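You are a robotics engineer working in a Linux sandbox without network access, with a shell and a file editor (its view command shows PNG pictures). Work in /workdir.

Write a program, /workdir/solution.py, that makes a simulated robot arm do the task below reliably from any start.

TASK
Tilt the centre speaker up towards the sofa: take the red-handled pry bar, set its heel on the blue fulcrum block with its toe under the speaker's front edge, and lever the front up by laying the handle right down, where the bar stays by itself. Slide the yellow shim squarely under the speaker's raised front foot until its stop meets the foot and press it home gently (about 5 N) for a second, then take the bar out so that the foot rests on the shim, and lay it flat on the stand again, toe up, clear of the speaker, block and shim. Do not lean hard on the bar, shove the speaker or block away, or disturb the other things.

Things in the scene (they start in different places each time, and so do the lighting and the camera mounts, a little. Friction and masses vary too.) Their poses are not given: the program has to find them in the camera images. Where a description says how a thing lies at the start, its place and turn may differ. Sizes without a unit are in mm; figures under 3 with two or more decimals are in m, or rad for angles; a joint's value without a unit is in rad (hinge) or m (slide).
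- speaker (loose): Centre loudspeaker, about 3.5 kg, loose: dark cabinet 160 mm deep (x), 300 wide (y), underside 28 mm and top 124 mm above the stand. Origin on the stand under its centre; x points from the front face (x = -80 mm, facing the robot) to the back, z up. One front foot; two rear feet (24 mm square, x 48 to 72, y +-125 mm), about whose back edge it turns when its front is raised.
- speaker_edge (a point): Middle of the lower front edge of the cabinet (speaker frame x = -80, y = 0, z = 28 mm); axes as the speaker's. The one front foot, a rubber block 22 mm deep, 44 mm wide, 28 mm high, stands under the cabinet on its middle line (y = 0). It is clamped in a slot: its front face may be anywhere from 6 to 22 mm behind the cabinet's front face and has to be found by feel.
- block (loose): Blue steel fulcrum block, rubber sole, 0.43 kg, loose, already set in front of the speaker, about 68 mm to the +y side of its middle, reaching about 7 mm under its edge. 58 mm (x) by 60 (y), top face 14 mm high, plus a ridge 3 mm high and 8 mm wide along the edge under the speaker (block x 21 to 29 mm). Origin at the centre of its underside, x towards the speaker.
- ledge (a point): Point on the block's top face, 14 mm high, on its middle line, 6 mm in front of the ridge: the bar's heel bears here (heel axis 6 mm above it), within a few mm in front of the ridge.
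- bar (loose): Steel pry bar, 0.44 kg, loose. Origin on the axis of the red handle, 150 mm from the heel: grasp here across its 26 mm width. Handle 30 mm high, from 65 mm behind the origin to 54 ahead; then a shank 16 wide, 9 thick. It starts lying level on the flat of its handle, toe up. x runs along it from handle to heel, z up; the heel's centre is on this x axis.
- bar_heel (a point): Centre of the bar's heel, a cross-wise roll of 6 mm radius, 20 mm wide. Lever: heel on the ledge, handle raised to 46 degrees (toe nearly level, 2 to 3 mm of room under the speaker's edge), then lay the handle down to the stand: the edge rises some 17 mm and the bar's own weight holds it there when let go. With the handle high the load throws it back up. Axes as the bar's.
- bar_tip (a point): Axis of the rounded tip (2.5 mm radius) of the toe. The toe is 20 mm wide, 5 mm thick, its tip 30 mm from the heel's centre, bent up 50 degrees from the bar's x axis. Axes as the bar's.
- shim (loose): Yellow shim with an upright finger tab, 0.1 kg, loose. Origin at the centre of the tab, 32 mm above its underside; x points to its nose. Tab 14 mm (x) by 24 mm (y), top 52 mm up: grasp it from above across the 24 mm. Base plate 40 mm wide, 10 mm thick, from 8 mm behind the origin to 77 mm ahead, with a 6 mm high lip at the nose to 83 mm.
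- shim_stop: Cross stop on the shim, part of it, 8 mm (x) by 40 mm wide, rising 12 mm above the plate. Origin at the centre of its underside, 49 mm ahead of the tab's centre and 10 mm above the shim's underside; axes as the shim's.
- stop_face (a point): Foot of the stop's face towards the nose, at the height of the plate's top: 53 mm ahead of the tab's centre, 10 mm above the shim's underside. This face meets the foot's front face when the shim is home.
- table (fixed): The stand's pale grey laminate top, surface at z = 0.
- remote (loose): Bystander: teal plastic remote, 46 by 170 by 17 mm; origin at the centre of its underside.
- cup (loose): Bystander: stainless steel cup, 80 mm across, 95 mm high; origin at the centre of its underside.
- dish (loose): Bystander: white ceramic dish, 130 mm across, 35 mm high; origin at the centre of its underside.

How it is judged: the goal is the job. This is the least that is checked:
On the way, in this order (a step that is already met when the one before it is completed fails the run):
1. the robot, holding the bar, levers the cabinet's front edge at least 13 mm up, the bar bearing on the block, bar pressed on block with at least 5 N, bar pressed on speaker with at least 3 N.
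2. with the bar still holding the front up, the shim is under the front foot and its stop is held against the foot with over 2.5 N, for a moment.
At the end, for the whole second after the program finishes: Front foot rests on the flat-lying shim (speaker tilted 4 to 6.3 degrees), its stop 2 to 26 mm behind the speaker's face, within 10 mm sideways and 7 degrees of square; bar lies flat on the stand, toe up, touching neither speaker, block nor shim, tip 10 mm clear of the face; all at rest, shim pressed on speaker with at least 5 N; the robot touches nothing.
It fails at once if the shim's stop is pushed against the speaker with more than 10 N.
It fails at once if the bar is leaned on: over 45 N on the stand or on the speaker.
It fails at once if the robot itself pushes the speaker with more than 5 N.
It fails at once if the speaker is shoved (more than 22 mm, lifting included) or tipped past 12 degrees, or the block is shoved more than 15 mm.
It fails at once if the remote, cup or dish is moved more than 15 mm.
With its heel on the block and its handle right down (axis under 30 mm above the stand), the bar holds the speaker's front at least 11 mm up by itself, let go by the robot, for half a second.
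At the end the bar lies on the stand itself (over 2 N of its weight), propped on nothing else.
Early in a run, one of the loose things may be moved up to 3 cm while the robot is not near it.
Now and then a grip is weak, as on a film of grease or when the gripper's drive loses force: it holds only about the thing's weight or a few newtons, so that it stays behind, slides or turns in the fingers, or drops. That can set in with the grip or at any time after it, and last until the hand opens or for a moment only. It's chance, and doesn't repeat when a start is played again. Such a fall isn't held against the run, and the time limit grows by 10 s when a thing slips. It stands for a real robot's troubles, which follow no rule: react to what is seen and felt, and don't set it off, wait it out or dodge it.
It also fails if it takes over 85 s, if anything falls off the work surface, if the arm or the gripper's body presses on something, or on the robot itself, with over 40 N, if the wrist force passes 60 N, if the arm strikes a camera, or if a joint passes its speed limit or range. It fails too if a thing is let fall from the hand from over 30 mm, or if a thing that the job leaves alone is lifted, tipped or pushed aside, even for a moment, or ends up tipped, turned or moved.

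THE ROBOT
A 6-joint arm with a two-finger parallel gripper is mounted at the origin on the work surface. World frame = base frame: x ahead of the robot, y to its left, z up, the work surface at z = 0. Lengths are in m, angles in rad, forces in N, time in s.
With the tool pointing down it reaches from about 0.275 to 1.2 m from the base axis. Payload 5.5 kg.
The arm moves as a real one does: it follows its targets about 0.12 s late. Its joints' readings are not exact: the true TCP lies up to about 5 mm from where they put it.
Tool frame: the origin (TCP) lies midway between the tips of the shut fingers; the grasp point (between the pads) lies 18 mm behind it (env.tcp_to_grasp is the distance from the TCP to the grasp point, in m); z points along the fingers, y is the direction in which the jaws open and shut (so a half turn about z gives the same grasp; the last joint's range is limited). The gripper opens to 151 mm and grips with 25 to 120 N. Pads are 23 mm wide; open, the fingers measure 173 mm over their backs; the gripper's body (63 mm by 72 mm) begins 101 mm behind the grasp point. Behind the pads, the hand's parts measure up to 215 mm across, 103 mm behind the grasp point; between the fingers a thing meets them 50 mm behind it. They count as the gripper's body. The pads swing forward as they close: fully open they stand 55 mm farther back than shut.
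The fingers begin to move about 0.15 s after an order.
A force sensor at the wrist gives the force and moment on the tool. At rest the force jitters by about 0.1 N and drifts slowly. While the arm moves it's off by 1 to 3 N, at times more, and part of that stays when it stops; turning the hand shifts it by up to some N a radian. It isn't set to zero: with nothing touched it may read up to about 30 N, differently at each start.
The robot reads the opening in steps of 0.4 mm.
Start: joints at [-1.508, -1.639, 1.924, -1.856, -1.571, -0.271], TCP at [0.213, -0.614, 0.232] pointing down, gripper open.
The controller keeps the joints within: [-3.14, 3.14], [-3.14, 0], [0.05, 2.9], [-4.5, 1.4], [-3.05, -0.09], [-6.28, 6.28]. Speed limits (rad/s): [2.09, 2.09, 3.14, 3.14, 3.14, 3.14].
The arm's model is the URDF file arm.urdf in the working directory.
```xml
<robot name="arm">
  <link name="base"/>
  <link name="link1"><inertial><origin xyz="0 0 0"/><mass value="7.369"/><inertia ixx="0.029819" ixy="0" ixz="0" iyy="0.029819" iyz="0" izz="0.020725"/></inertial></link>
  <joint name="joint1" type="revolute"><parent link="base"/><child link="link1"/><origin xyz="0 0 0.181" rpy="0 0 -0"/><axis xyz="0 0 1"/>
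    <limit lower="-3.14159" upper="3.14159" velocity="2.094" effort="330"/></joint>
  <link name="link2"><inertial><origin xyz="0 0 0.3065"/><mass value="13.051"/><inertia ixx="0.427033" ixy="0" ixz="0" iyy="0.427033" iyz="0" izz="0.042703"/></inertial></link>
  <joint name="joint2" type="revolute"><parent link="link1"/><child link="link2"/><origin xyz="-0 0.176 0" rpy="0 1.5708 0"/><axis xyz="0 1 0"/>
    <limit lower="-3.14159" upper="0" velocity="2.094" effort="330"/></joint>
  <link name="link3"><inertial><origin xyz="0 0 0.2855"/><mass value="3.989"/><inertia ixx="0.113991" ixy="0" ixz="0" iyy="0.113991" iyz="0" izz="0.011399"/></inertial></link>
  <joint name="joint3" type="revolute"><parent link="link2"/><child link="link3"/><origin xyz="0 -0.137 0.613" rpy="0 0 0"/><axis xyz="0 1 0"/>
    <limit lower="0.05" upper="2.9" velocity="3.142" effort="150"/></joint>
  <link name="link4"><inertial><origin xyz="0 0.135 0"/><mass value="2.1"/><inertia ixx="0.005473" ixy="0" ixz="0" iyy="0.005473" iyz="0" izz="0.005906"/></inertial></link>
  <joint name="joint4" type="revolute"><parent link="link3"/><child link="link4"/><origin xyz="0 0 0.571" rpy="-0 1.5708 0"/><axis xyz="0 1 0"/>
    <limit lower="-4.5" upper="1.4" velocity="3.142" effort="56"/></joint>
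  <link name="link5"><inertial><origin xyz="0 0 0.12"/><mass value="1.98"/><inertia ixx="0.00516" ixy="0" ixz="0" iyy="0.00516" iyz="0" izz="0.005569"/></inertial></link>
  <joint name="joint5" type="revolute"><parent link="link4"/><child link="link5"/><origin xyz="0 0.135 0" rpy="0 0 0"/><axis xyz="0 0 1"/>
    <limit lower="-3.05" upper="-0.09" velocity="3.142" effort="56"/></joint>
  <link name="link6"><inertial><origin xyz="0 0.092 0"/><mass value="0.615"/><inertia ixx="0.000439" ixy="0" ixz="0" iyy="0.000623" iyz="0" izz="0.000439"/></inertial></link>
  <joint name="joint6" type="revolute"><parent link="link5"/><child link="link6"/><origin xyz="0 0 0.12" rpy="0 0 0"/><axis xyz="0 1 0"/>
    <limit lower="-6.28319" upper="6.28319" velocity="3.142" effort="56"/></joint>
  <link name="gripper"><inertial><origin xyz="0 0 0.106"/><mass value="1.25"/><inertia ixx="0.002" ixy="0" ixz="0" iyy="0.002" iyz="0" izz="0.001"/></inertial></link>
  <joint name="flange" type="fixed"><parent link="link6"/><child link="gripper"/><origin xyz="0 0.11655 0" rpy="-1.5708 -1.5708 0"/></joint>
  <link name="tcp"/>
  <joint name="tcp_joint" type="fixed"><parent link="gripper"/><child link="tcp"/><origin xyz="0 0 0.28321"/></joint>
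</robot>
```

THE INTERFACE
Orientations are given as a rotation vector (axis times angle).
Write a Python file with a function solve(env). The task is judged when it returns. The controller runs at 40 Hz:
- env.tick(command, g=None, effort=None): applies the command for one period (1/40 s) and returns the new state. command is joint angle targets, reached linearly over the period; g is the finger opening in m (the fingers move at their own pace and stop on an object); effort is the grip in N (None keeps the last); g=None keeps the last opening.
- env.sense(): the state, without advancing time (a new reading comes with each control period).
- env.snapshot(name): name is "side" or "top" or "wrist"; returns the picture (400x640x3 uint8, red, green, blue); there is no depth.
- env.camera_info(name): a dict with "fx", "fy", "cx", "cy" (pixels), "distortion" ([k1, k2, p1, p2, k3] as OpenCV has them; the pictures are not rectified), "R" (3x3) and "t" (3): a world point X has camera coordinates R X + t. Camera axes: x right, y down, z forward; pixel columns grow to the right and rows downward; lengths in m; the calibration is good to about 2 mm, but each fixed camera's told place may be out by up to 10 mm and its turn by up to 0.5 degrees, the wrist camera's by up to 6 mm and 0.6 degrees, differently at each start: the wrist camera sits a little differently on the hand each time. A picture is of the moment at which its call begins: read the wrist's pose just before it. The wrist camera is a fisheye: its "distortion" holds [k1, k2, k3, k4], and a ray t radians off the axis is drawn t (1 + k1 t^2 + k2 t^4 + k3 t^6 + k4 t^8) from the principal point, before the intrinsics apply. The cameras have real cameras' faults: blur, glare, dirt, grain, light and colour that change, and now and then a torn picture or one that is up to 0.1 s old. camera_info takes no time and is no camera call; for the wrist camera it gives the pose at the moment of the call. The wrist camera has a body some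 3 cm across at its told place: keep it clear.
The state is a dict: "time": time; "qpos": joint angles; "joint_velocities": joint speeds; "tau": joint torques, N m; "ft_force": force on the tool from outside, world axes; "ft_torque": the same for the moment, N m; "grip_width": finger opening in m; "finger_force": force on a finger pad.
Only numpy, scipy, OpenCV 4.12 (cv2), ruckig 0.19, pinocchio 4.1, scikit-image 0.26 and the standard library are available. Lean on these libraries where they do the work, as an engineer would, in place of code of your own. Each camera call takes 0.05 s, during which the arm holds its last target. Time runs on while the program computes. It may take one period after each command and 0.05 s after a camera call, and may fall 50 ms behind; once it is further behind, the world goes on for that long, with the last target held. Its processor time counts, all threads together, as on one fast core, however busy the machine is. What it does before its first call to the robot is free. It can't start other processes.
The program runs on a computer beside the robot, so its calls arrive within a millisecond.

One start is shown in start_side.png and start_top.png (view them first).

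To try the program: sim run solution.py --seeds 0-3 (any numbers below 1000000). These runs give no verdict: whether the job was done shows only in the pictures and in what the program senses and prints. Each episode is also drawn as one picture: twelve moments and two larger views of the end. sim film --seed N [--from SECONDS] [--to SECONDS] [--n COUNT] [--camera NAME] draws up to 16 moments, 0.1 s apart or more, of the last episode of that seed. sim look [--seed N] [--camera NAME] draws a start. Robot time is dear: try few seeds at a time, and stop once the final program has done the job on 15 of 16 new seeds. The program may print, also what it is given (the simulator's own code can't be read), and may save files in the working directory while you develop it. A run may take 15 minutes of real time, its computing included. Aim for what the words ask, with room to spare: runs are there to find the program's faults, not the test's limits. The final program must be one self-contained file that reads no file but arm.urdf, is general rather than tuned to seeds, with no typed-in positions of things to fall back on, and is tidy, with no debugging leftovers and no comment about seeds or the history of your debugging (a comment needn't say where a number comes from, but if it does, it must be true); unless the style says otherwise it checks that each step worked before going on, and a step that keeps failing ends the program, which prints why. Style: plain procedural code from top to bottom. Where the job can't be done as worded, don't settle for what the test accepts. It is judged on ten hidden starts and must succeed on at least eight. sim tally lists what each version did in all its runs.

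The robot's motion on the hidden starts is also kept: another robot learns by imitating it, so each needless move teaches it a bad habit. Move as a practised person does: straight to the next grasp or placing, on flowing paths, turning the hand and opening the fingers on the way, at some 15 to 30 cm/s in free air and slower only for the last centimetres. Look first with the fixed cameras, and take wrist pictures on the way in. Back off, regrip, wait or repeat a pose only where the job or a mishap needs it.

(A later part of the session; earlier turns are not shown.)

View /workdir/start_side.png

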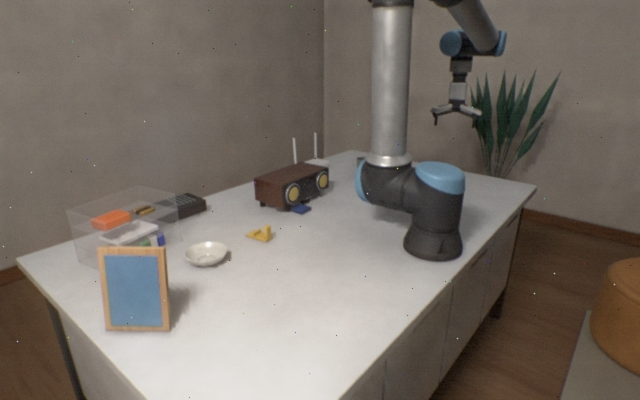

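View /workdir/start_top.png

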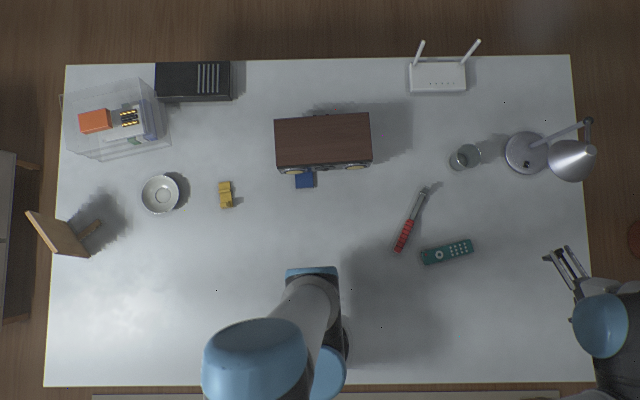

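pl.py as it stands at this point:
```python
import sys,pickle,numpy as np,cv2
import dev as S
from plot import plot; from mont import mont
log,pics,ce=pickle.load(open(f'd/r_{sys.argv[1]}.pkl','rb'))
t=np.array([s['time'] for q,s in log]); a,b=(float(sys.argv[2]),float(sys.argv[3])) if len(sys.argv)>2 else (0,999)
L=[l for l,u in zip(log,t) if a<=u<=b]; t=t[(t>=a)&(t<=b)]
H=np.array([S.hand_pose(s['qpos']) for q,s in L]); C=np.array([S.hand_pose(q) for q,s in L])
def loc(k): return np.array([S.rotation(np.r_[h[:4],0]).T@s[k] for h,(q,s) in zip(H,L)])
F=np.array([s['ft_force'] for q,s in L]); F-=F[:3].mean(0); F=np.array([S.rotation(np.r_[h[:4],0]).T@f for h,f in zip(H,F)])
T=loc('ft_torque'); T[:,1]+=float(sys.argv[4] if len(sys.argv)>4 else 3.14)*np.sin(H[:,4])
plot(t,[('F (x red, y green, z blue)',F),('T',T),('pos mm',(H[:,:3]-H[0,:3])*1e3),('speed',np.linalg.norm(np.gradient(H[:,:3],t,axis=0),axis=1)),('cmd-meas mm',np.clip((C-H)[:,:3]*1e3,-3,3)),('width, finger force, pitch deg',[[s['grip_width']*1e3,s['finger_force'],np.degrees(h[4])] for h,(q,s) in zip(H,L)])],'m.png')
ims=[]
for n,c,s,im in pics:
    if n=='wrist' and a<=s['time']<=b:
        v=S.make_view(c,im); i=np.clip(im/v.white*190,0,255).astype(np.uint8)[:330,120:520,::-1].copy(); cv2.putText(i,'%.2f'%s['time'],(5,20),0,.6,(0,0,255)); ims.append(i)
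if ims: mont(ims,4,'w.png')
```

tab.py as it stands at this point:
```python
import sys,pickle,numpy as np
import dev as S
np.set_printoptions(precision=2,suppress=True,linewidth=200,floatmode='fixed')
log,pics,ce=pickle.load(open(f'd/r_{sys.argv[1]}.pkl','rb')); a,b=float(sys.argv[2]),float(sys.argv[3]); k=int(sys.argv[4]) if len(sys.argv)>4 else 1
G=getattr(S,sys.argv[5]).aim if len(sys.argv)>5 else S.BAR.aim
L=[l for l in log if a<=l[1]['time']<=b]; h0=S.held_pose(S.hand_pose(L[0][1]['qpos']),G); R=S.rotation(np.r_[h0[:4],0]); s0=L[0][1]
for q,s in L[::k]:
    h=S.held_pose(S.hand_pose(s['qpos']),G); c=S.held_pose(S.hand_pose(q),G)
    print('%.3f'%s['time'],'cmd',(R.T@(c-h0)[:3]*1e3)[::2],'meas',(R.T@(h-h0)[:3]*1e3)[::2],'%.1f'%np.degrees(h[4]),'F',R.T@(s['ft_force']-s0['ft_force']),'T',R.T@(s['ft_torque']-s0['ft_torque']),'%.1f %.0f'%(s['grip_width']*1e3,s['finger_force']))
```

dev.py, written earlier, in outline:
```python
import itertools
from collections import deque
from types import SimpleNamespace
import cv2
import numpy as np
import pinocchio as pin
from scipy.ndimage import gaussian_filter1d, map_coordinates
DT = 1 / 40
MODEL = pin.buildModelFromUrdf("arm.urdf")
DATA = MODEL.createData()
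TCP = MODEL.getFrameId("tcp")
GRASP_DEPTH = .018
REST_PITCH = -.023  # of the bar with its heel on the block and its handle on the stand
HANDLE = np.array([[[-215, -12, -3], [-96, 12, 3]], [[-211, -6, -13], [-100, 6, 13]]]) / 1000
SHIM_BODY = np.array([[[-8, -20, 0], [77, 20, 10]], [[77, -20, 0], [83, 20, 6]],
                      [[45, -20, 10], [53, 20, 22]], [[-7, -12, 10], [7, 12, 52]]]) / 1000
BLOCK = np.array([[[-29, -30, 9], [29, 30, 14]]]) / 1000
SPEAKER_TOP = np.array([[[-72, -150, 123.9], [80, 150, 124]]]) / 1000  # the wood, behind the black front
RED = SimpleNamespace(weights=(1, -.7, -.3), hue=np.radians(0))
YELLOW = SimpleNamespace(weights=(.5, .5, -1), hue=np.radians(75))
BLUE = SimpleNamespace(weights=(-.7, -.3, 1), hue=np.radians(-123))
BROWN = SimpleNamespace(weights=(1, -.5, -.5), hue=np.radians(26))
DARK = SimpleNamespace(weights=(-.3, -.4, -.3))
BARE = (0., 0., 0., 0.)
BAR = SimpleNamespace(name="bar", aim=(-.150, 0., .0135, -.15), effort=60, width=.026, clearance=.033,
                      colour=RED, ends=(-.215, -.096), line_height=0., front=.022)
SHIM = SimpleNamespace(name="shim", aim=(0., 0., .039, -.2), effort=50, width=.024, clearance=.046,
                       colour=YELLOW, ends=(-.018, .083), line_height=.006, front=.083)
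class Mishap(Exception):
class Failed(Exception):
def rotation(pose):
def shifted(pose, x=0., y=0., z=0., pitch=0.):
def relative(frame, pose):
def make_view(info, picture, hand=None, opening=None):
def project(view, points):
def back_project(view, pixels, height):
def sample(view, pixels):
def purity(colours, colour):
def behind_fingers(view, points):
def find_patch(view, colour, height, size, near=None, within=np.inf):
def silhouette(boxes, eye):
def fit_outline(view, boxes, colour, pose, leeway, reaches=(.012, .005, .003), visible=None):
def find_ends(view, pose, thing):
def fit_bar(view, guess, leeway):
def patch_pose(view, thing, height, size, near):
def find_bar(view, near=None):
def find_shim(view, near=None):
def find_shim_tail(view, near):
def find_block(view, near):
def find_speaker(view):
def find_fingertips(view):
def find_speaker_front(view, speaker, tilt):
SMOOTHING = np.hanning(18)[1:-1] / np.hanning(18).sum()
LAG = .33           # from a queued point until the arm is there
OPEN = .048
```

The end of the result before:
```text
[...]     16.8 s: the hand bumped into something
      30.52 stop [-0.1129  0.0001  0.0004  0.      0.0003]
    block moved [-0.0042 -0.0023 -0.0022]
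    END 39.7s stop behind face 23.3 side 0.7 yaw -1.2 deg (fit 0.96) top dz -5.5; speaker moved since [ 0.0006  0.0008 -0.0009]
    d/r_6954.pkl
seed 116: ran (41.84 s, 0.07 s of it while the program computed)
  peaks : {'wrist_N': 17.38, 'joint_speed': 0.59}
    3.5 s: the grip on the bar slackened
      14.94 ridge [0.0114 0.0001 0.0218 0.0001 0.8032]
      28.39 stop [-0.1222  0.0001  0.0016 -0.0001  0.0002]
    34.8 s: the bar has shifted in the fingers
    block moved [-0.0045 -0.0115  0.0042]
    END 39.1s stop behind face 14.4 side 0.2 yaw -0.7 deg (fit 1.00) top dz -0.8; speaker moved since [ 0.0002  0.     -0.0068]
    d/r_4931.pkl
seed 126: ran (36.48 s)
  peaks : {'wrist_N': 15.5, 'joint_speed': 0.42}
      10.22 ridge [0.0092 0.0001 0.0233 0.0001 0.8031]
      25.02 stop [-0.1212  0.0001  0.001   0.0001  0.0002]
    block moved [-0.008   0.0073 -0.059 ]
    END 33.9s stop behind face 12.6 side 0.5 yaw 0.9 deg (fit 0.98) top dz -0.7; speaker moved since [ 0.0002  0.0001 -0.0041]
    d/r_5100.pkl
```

```bash
cd /workdir; grep -A42 "^seed 116" o.txt; python3 pl.py 6954 14 24 3.29; cp m.png m2.png; cp w.png w2.png; python3 pl.py 4931 0 42 3.29; python3 tab.py 6954 16.5 17.0 1 SHIM; sim film --seed 117 --from 15.6 --to 17.6 --n 4 --camera wrist
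```

View /workdir/w2.png

View /workdir/w.png

View /workdir/m.png

```text
seed 116: ran (41.84 s, 0.07 s of it while the program computed)
  peaks (forces smoothed over 0.04 s; joint_speed as a share of its limit): {'wrist_N': 17.38, 'joint_speed': 0.59}
  printed:
      3.37 held [-2.5 -0.5]
      3.37 bar [ 0.4776 -0.2822  0.015  -0.2604  0.    ] cam [ 0.0054  0.0023 -0.0008]
    3.5 s: the grip on the bar slackened
      4.84 set down at 0.004107931447031081
      8.99 held [-2.  0.]
      8.99 bar [ 0.4773 -0.2816  0.015  -0.2634  0.    ] cam [ 0.0054  0.0023 -0.0008]
      9.57 ends [-0.5  0. ]
      10.82 ends [0.5 0. ]
      10.82 block [0.529  0.0624 0.     0.2042 0.    ] [0.0098 0.0046 0.     0.0279 0.    ]
      12.22 ends [-4.  -0.5]
      13.22 touch [-0.0232  0.0001  0.0211  0.0001  0.8032]
      14.94 ridge [0.0114 0.0001 0.0218 0.0001 0.8032]
      17.69 down [ 0.0108 -0.0002  0.021  -0.0003 -0.024 ] -0.029099655279701486
      18.49 rests [ 0.0106 -0.0013  0.02   -0.0103 -0.023 ]
      21.12 held [ 0.  -1.5]
      21.12 shim [ 0.4194  0.1716  0.     -0.2185  0.    ]
      21.77 ends [0.5 0.5]
      22.92 ends [0. 1.]
      22.92 speaker [-0.0096 -0.0112  0.      0.0531  0.    ] -0.005226236847837625
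      24.39 touch [-0.1721  0.0001  0.0011 -0.0001  0.0001]
      28.39 stop [-0.1222  0.0001  0.0016 -0.0001  0.0002]
      30.07 pressed [0.0006 0.0001 0.0004 0.     0.    ]
      33.09 held [-1.5  0. ]
      33.09 bar [ 0.0107 -0.0018  0.02   -0.0164 -0.023 ]
      34.72 resting (array([-0.0025, -0.    ,  0.    , -0.0081,  0.    ]), np.float64(0.003981864545108955))
      34.72 ends [6.  1.5]
      34.84 ends [6.  1.5]
    34.8 s: the bar has shifted in the fingers
      36.92 set down at 0.007237247267939173
      37.54 set down at 0.005644336571545509
    Done: the speaker rests on the shim and the bar lies on the stand.
    block moved [-0.0045 -0.0115  0.0042]
    END 39.1s stop behind face 14.4 side 0.2 yaw -0.7 deg (fit 1.00) top dz -0.8; speaker moved since [ 0.0002  0.     -0.0068]
    d/r_4931.pkl
1 run
seed 126: ran (36.48 s)
  peaks (forces smoothed over 0.04 s; joint_speed as a share of its limit): {'wrist_N': 15.5, 'joint_speed': 0.42}
  printed:
      4.90 held [-1.5  1. ]
      4.90 bar [ 0.5506  0.2109  0.015  -0.0631  0.    ] cam [-0.0009  0.0008  0.0001]
16.500 cmd [  0.13 -11.03] meas [0.00 0.00] -0.0 F [0.00 0.00 0.00] T [0.00 0.00 0.00] 47.9 0
16.525 cmd [  0.13 -13.45] meas [ 0.01 -2.42] -0.0 F [-0.47  0.24 -0.32] T [ 0.01 -0.00 -0.01] 47.9 0
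16.550 cmd [  0.13 -15.88] meas [ 0.06 -4.86] -0.0 F [-0.71 -1.04 -0.19] T [ 0.04  0.01 -0.00] 47.9 0
16.575 cmd [  0.13 -18.30] meas [ 0.10 -7.27] 0.0 F [-0.73 -1.03 -0.02] T [ 0.05  0.01 -0.01] 47.9 0
16.600 cmd [  0.13 -20.72] meas [ 0.14 -9.66] -0.0 F [ 0.01  0.07 -0.14] T [ 0.06  0.01 -0.02] 47.9 0
16.625 cmd [  0.13 -23.13] meas [  0.15 -12.05] -0.0 F [-0.08  0.01 -0.35] T [ 0.06  0.02 -0.00] 47.9 0
16.650 cmd [  0.13 -25.50] meas [  0.14 -14.49] 0.0 F [ 0.37 -0.38  0.67] T [ 0.08  0.02 -0.00] 47.9 0
16.675 cmd [  0.13 -27.80] meas [  0.18 -16.91] -0.0 F [-0.06 -0.25 -0.27] T [ 0.07  0.03 -0.01] 47.9 0
16.700 cmd [  0.13 -29.96] meas [  0.20 -19.27] -0.0 F [-0.52  0.06 -0.81] T [0.07 0.02 0.00] 47.9 0
16.725 cmd [  0.13 -31.95] meas [  0.09 -21.74] 0.0 F [ 0.23  0.16 -0.69] T [0.07 0.02 0.00] 47.9 0
16.750 cmd [  0.13 -33.71] meas [  0.13 -24.03] 0.0 F [ 0.04  0.57 -0.49] T [0.09 0.02 0.01] 47.9 0
16.775 cmd [  0.13 -35.20] meas [  0.10 -26.25] 0.0 F [ 0.21  1.04 -0.32] T [0.07 0.03 0.00] 47.9 0
16.800 cmd [  0.13 -36.41] meas [  0.13 -28.36] -0.0 F [-9.50  9.37 32.31] T [ 0.65 -0.16  0.26] 47.9 0
16.825 cmd [  0.13 -28.36] meas [  0.92 -29.40] -0.1 F [-6.72  7.59 45.61] T [-0.03 -1.51  0.21] 47.9 0
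16.850 cmd [  0.13 -28.34] meas [  1.78 -29.64] -0.2 F [-4.04  4.71 41.90] T [-0.41 -1.93  0.17] 47.9 0
16.875 cmd [  0.11 -28.27] meas [  1.95 -29.45] -0.2 F [-0.40  1.09 18.32] T [-0.48 -1.26  0.04] 47.9 0
16.900 cmd [  0.07 -28.09] meas [  1.56 -29.21] -0.2 F [ 0.04 -0.53  7.90] T [-0.38 -0.62 -0.01] 47.9 0
16.925 cmd [ -0.00 -27.71] meas [  1.12 -28.97] -0.1 F [-0.22 -0.30  2.76] T [-0.12 -0.25 -0.02] 47.9 0
16.950 cmd [ -0.13 -27.07] meas [  0.66 -28.83] -0.1 F [-1.01  0.27 -1.15] T [0.16 0.10 0.01] 47.9 0
16.975 cmd [ -0.33 -26.09] meas [  0.39 -28.58] -0.0 F [-0.56 -0.30 -1.46] T [0.13 0.05 0.00] 47.9 0
17.000 cmd [ -0.61 -24.72] meas [  0.16 -28.27] -0.0 F [-0.20  0.22 -1.04] T [ 0.11  0.04 -0.00] 47.9 0
picture: /workdir/pics/part_1_117.png
```

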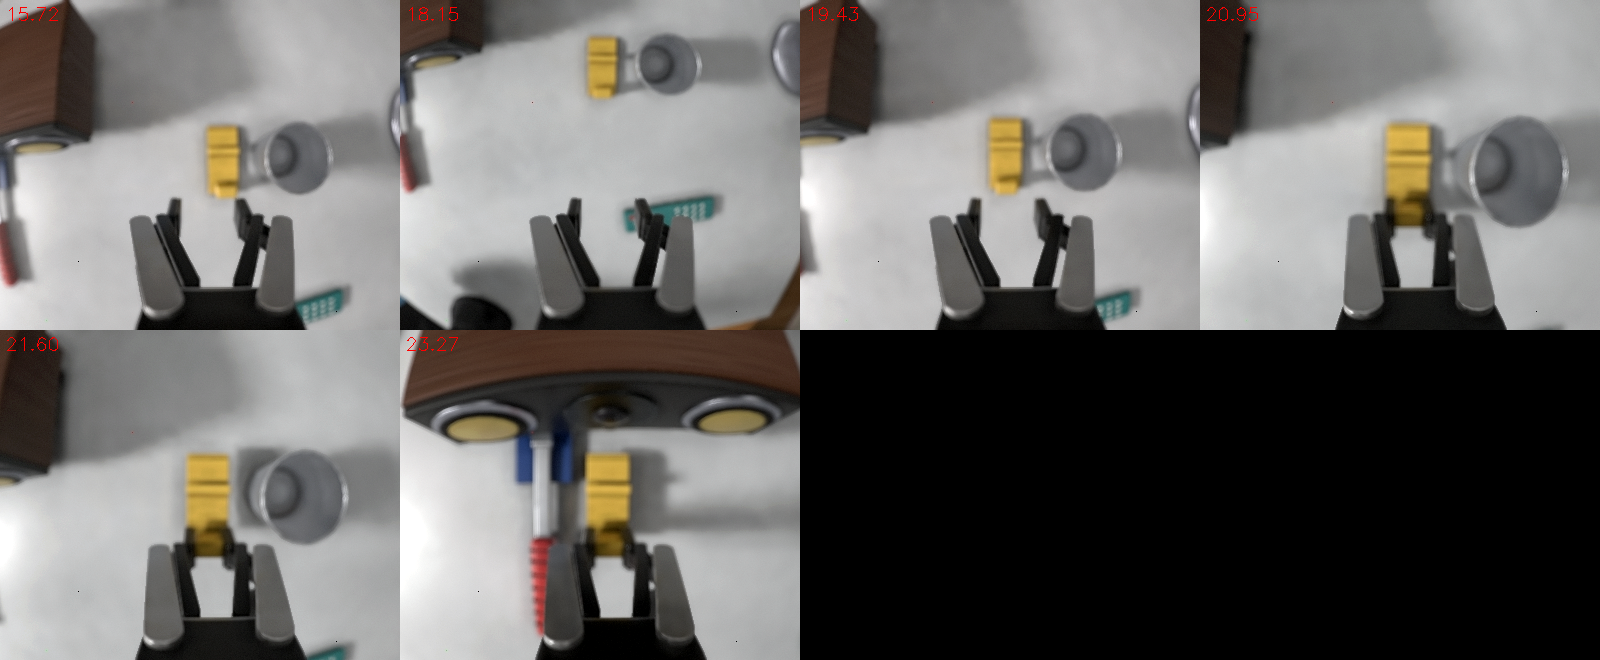

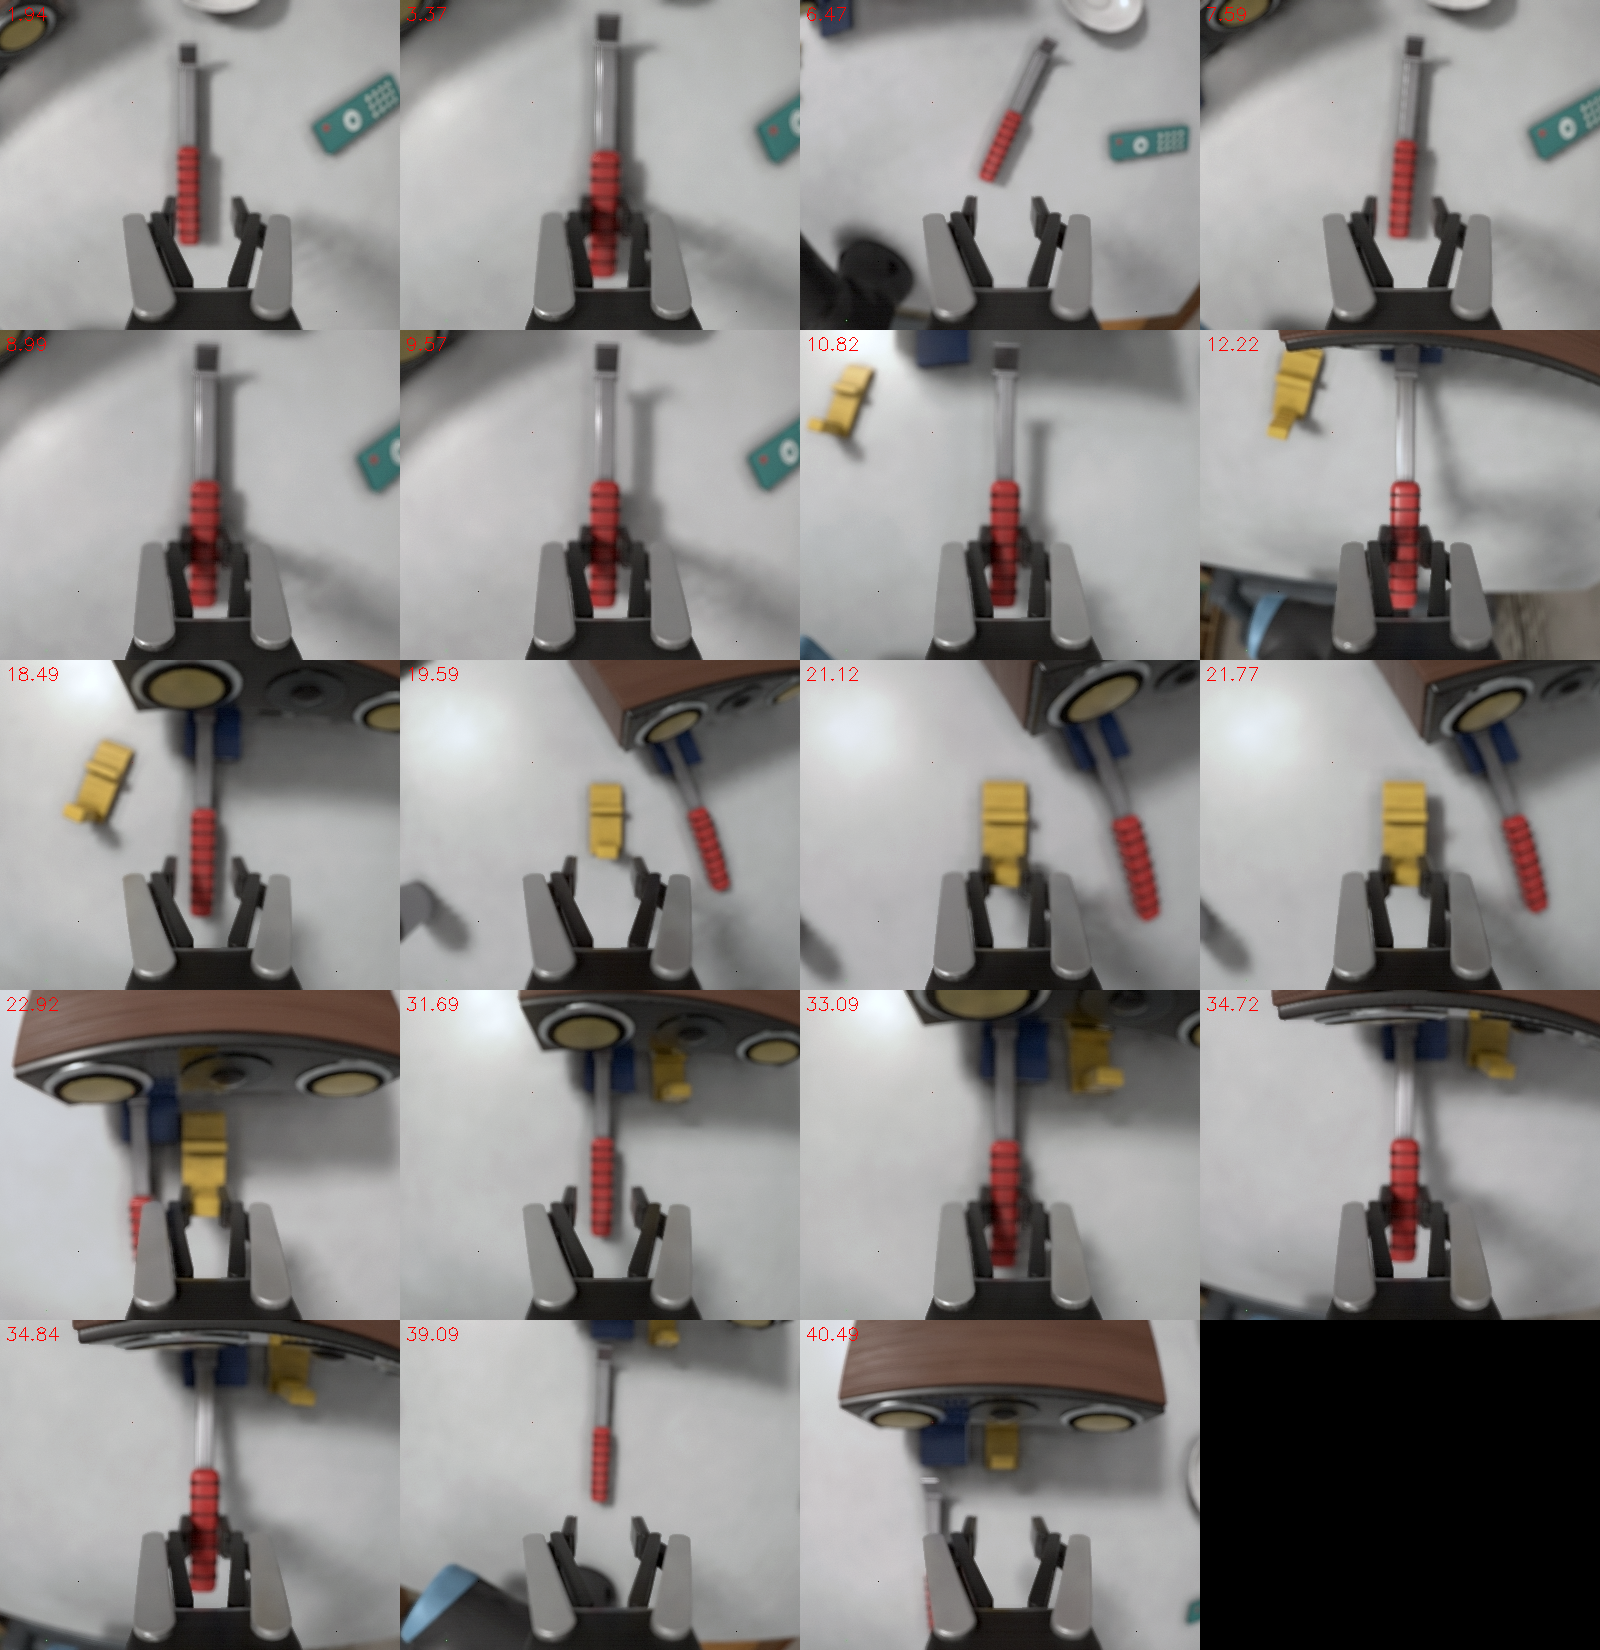

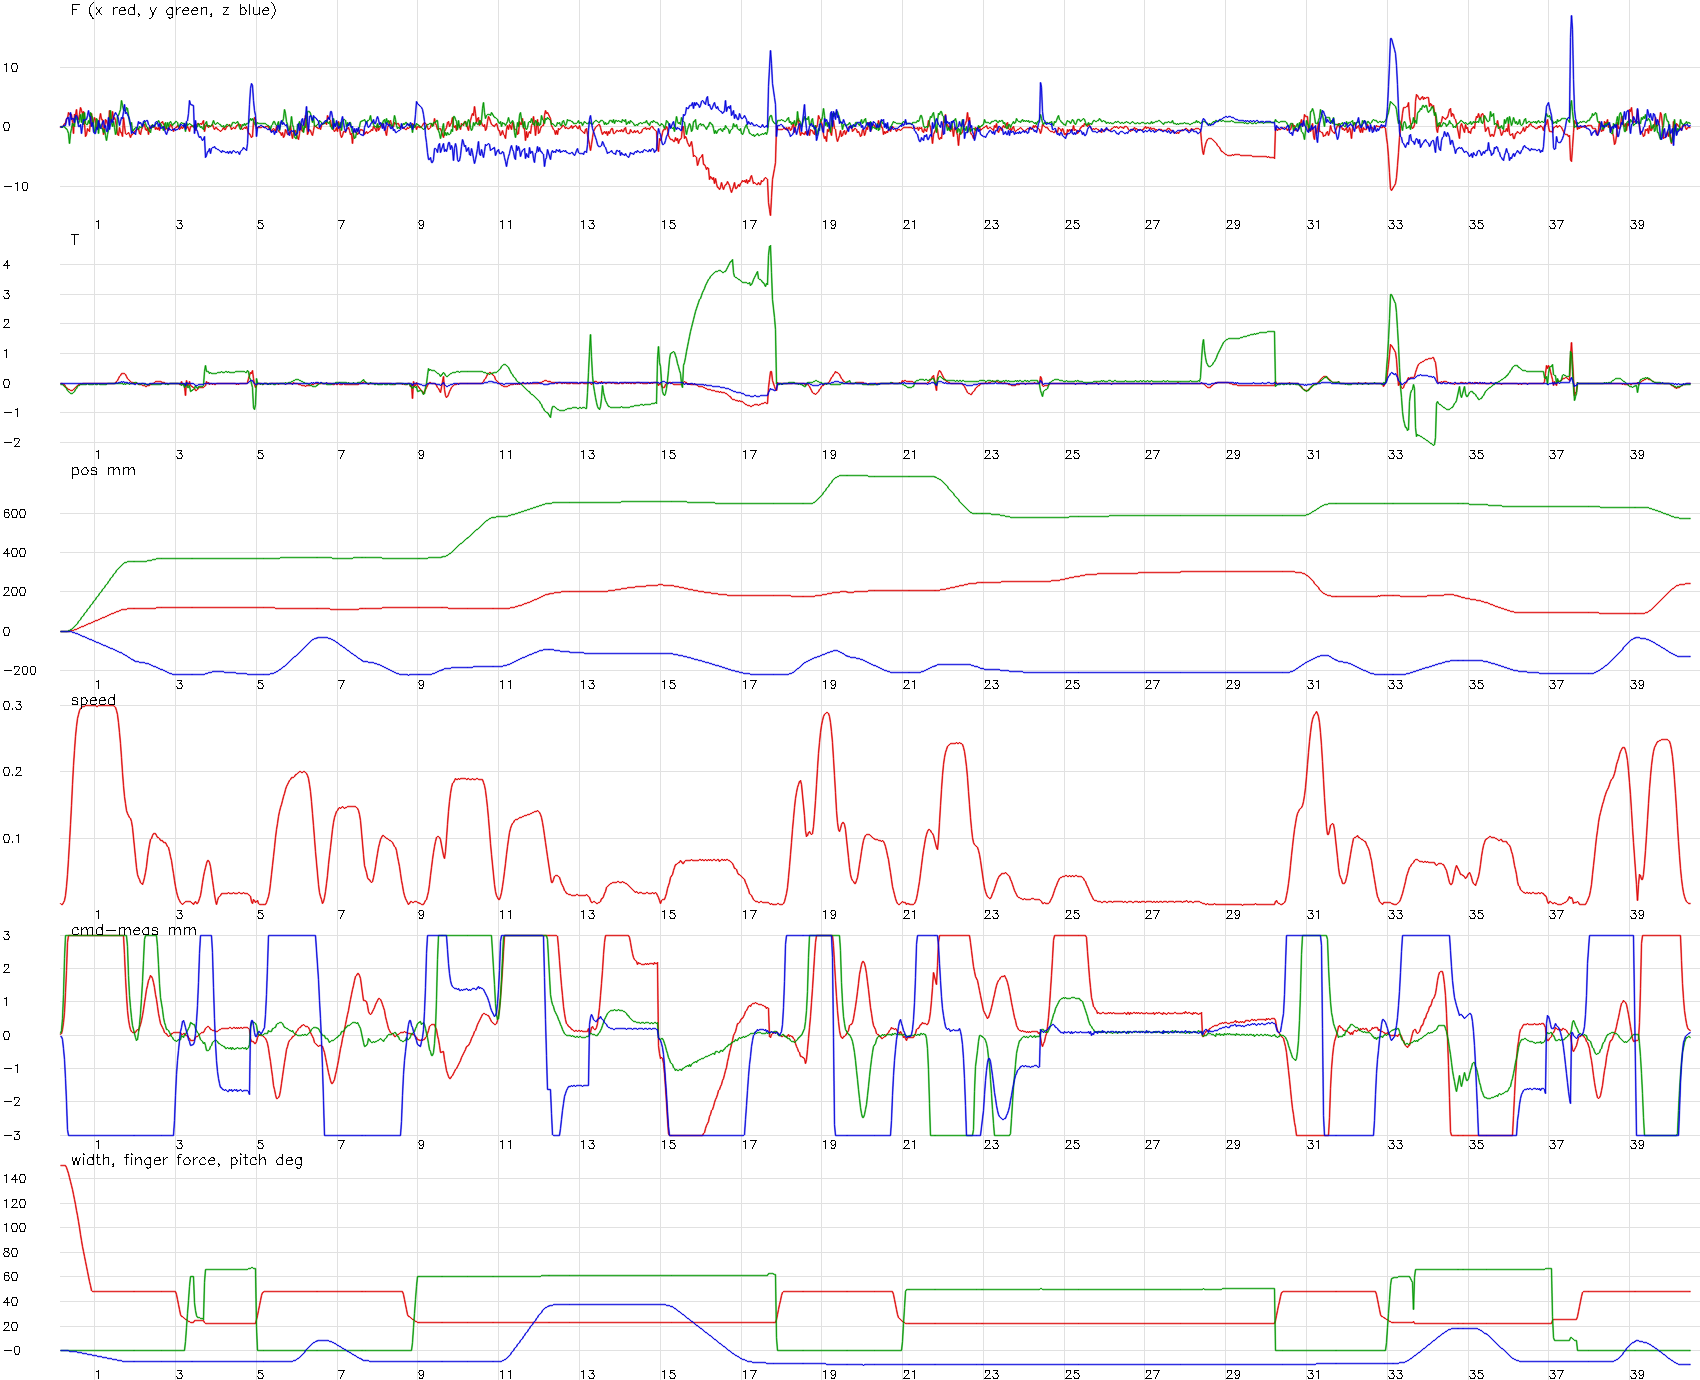

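```bash
cd /workdir; python3 - <<'E'
import dev as S,pickle,numpy as np
log,pics,ce=pickle.load(open('d/r_4931.pkl','rb'))
Q=np.array([s['qpos'] for q,s in log]);t=np.array([s['time'] for q,s in log]);V=np.abs([s['joint_velocities'] for q,s in log])/[2.09,2.09,3.14,3.14,3.14,3.14]
print(Q.min(0),Q.max(0),t[Q[:,2].argmax()],V.max(0),t[V.argmax(0)])
r=np.array([np.hypot(*S.shifted(S.hand_pose(q),z=.382)[:2]) for q in Q]);print(r.min(),t[r.argmin()])
E
sim film --seed 116 --from 36.8 --to 37 --n 1 --camera side; sim film --seed 116 --from 36.8 --to 37 --n 1 --camera top
```

```text
[-1.5079883  -2.56010373  1.92417471 -2.46970862 -1.77883493 -1.11474219] [ 0.06189049 -1.4670429   2.75890422 -1.4316374  -1.42078012  0.27896042] 37.5917 [0.52047267 0.43836931 0.22695242 0.24933679 0.17928104 0.58759596] [19.0917 36.0167 38.8667 39.9667  6.2667 19.1167]
0.2473551016378122 38.4917
picture: /workdir/pics/part_2_116.png
picture: /workdir/pics/part_3_116.png
```

View /workdir/pics/part_2_116.png

View /workdir/pics/part_3_116.png

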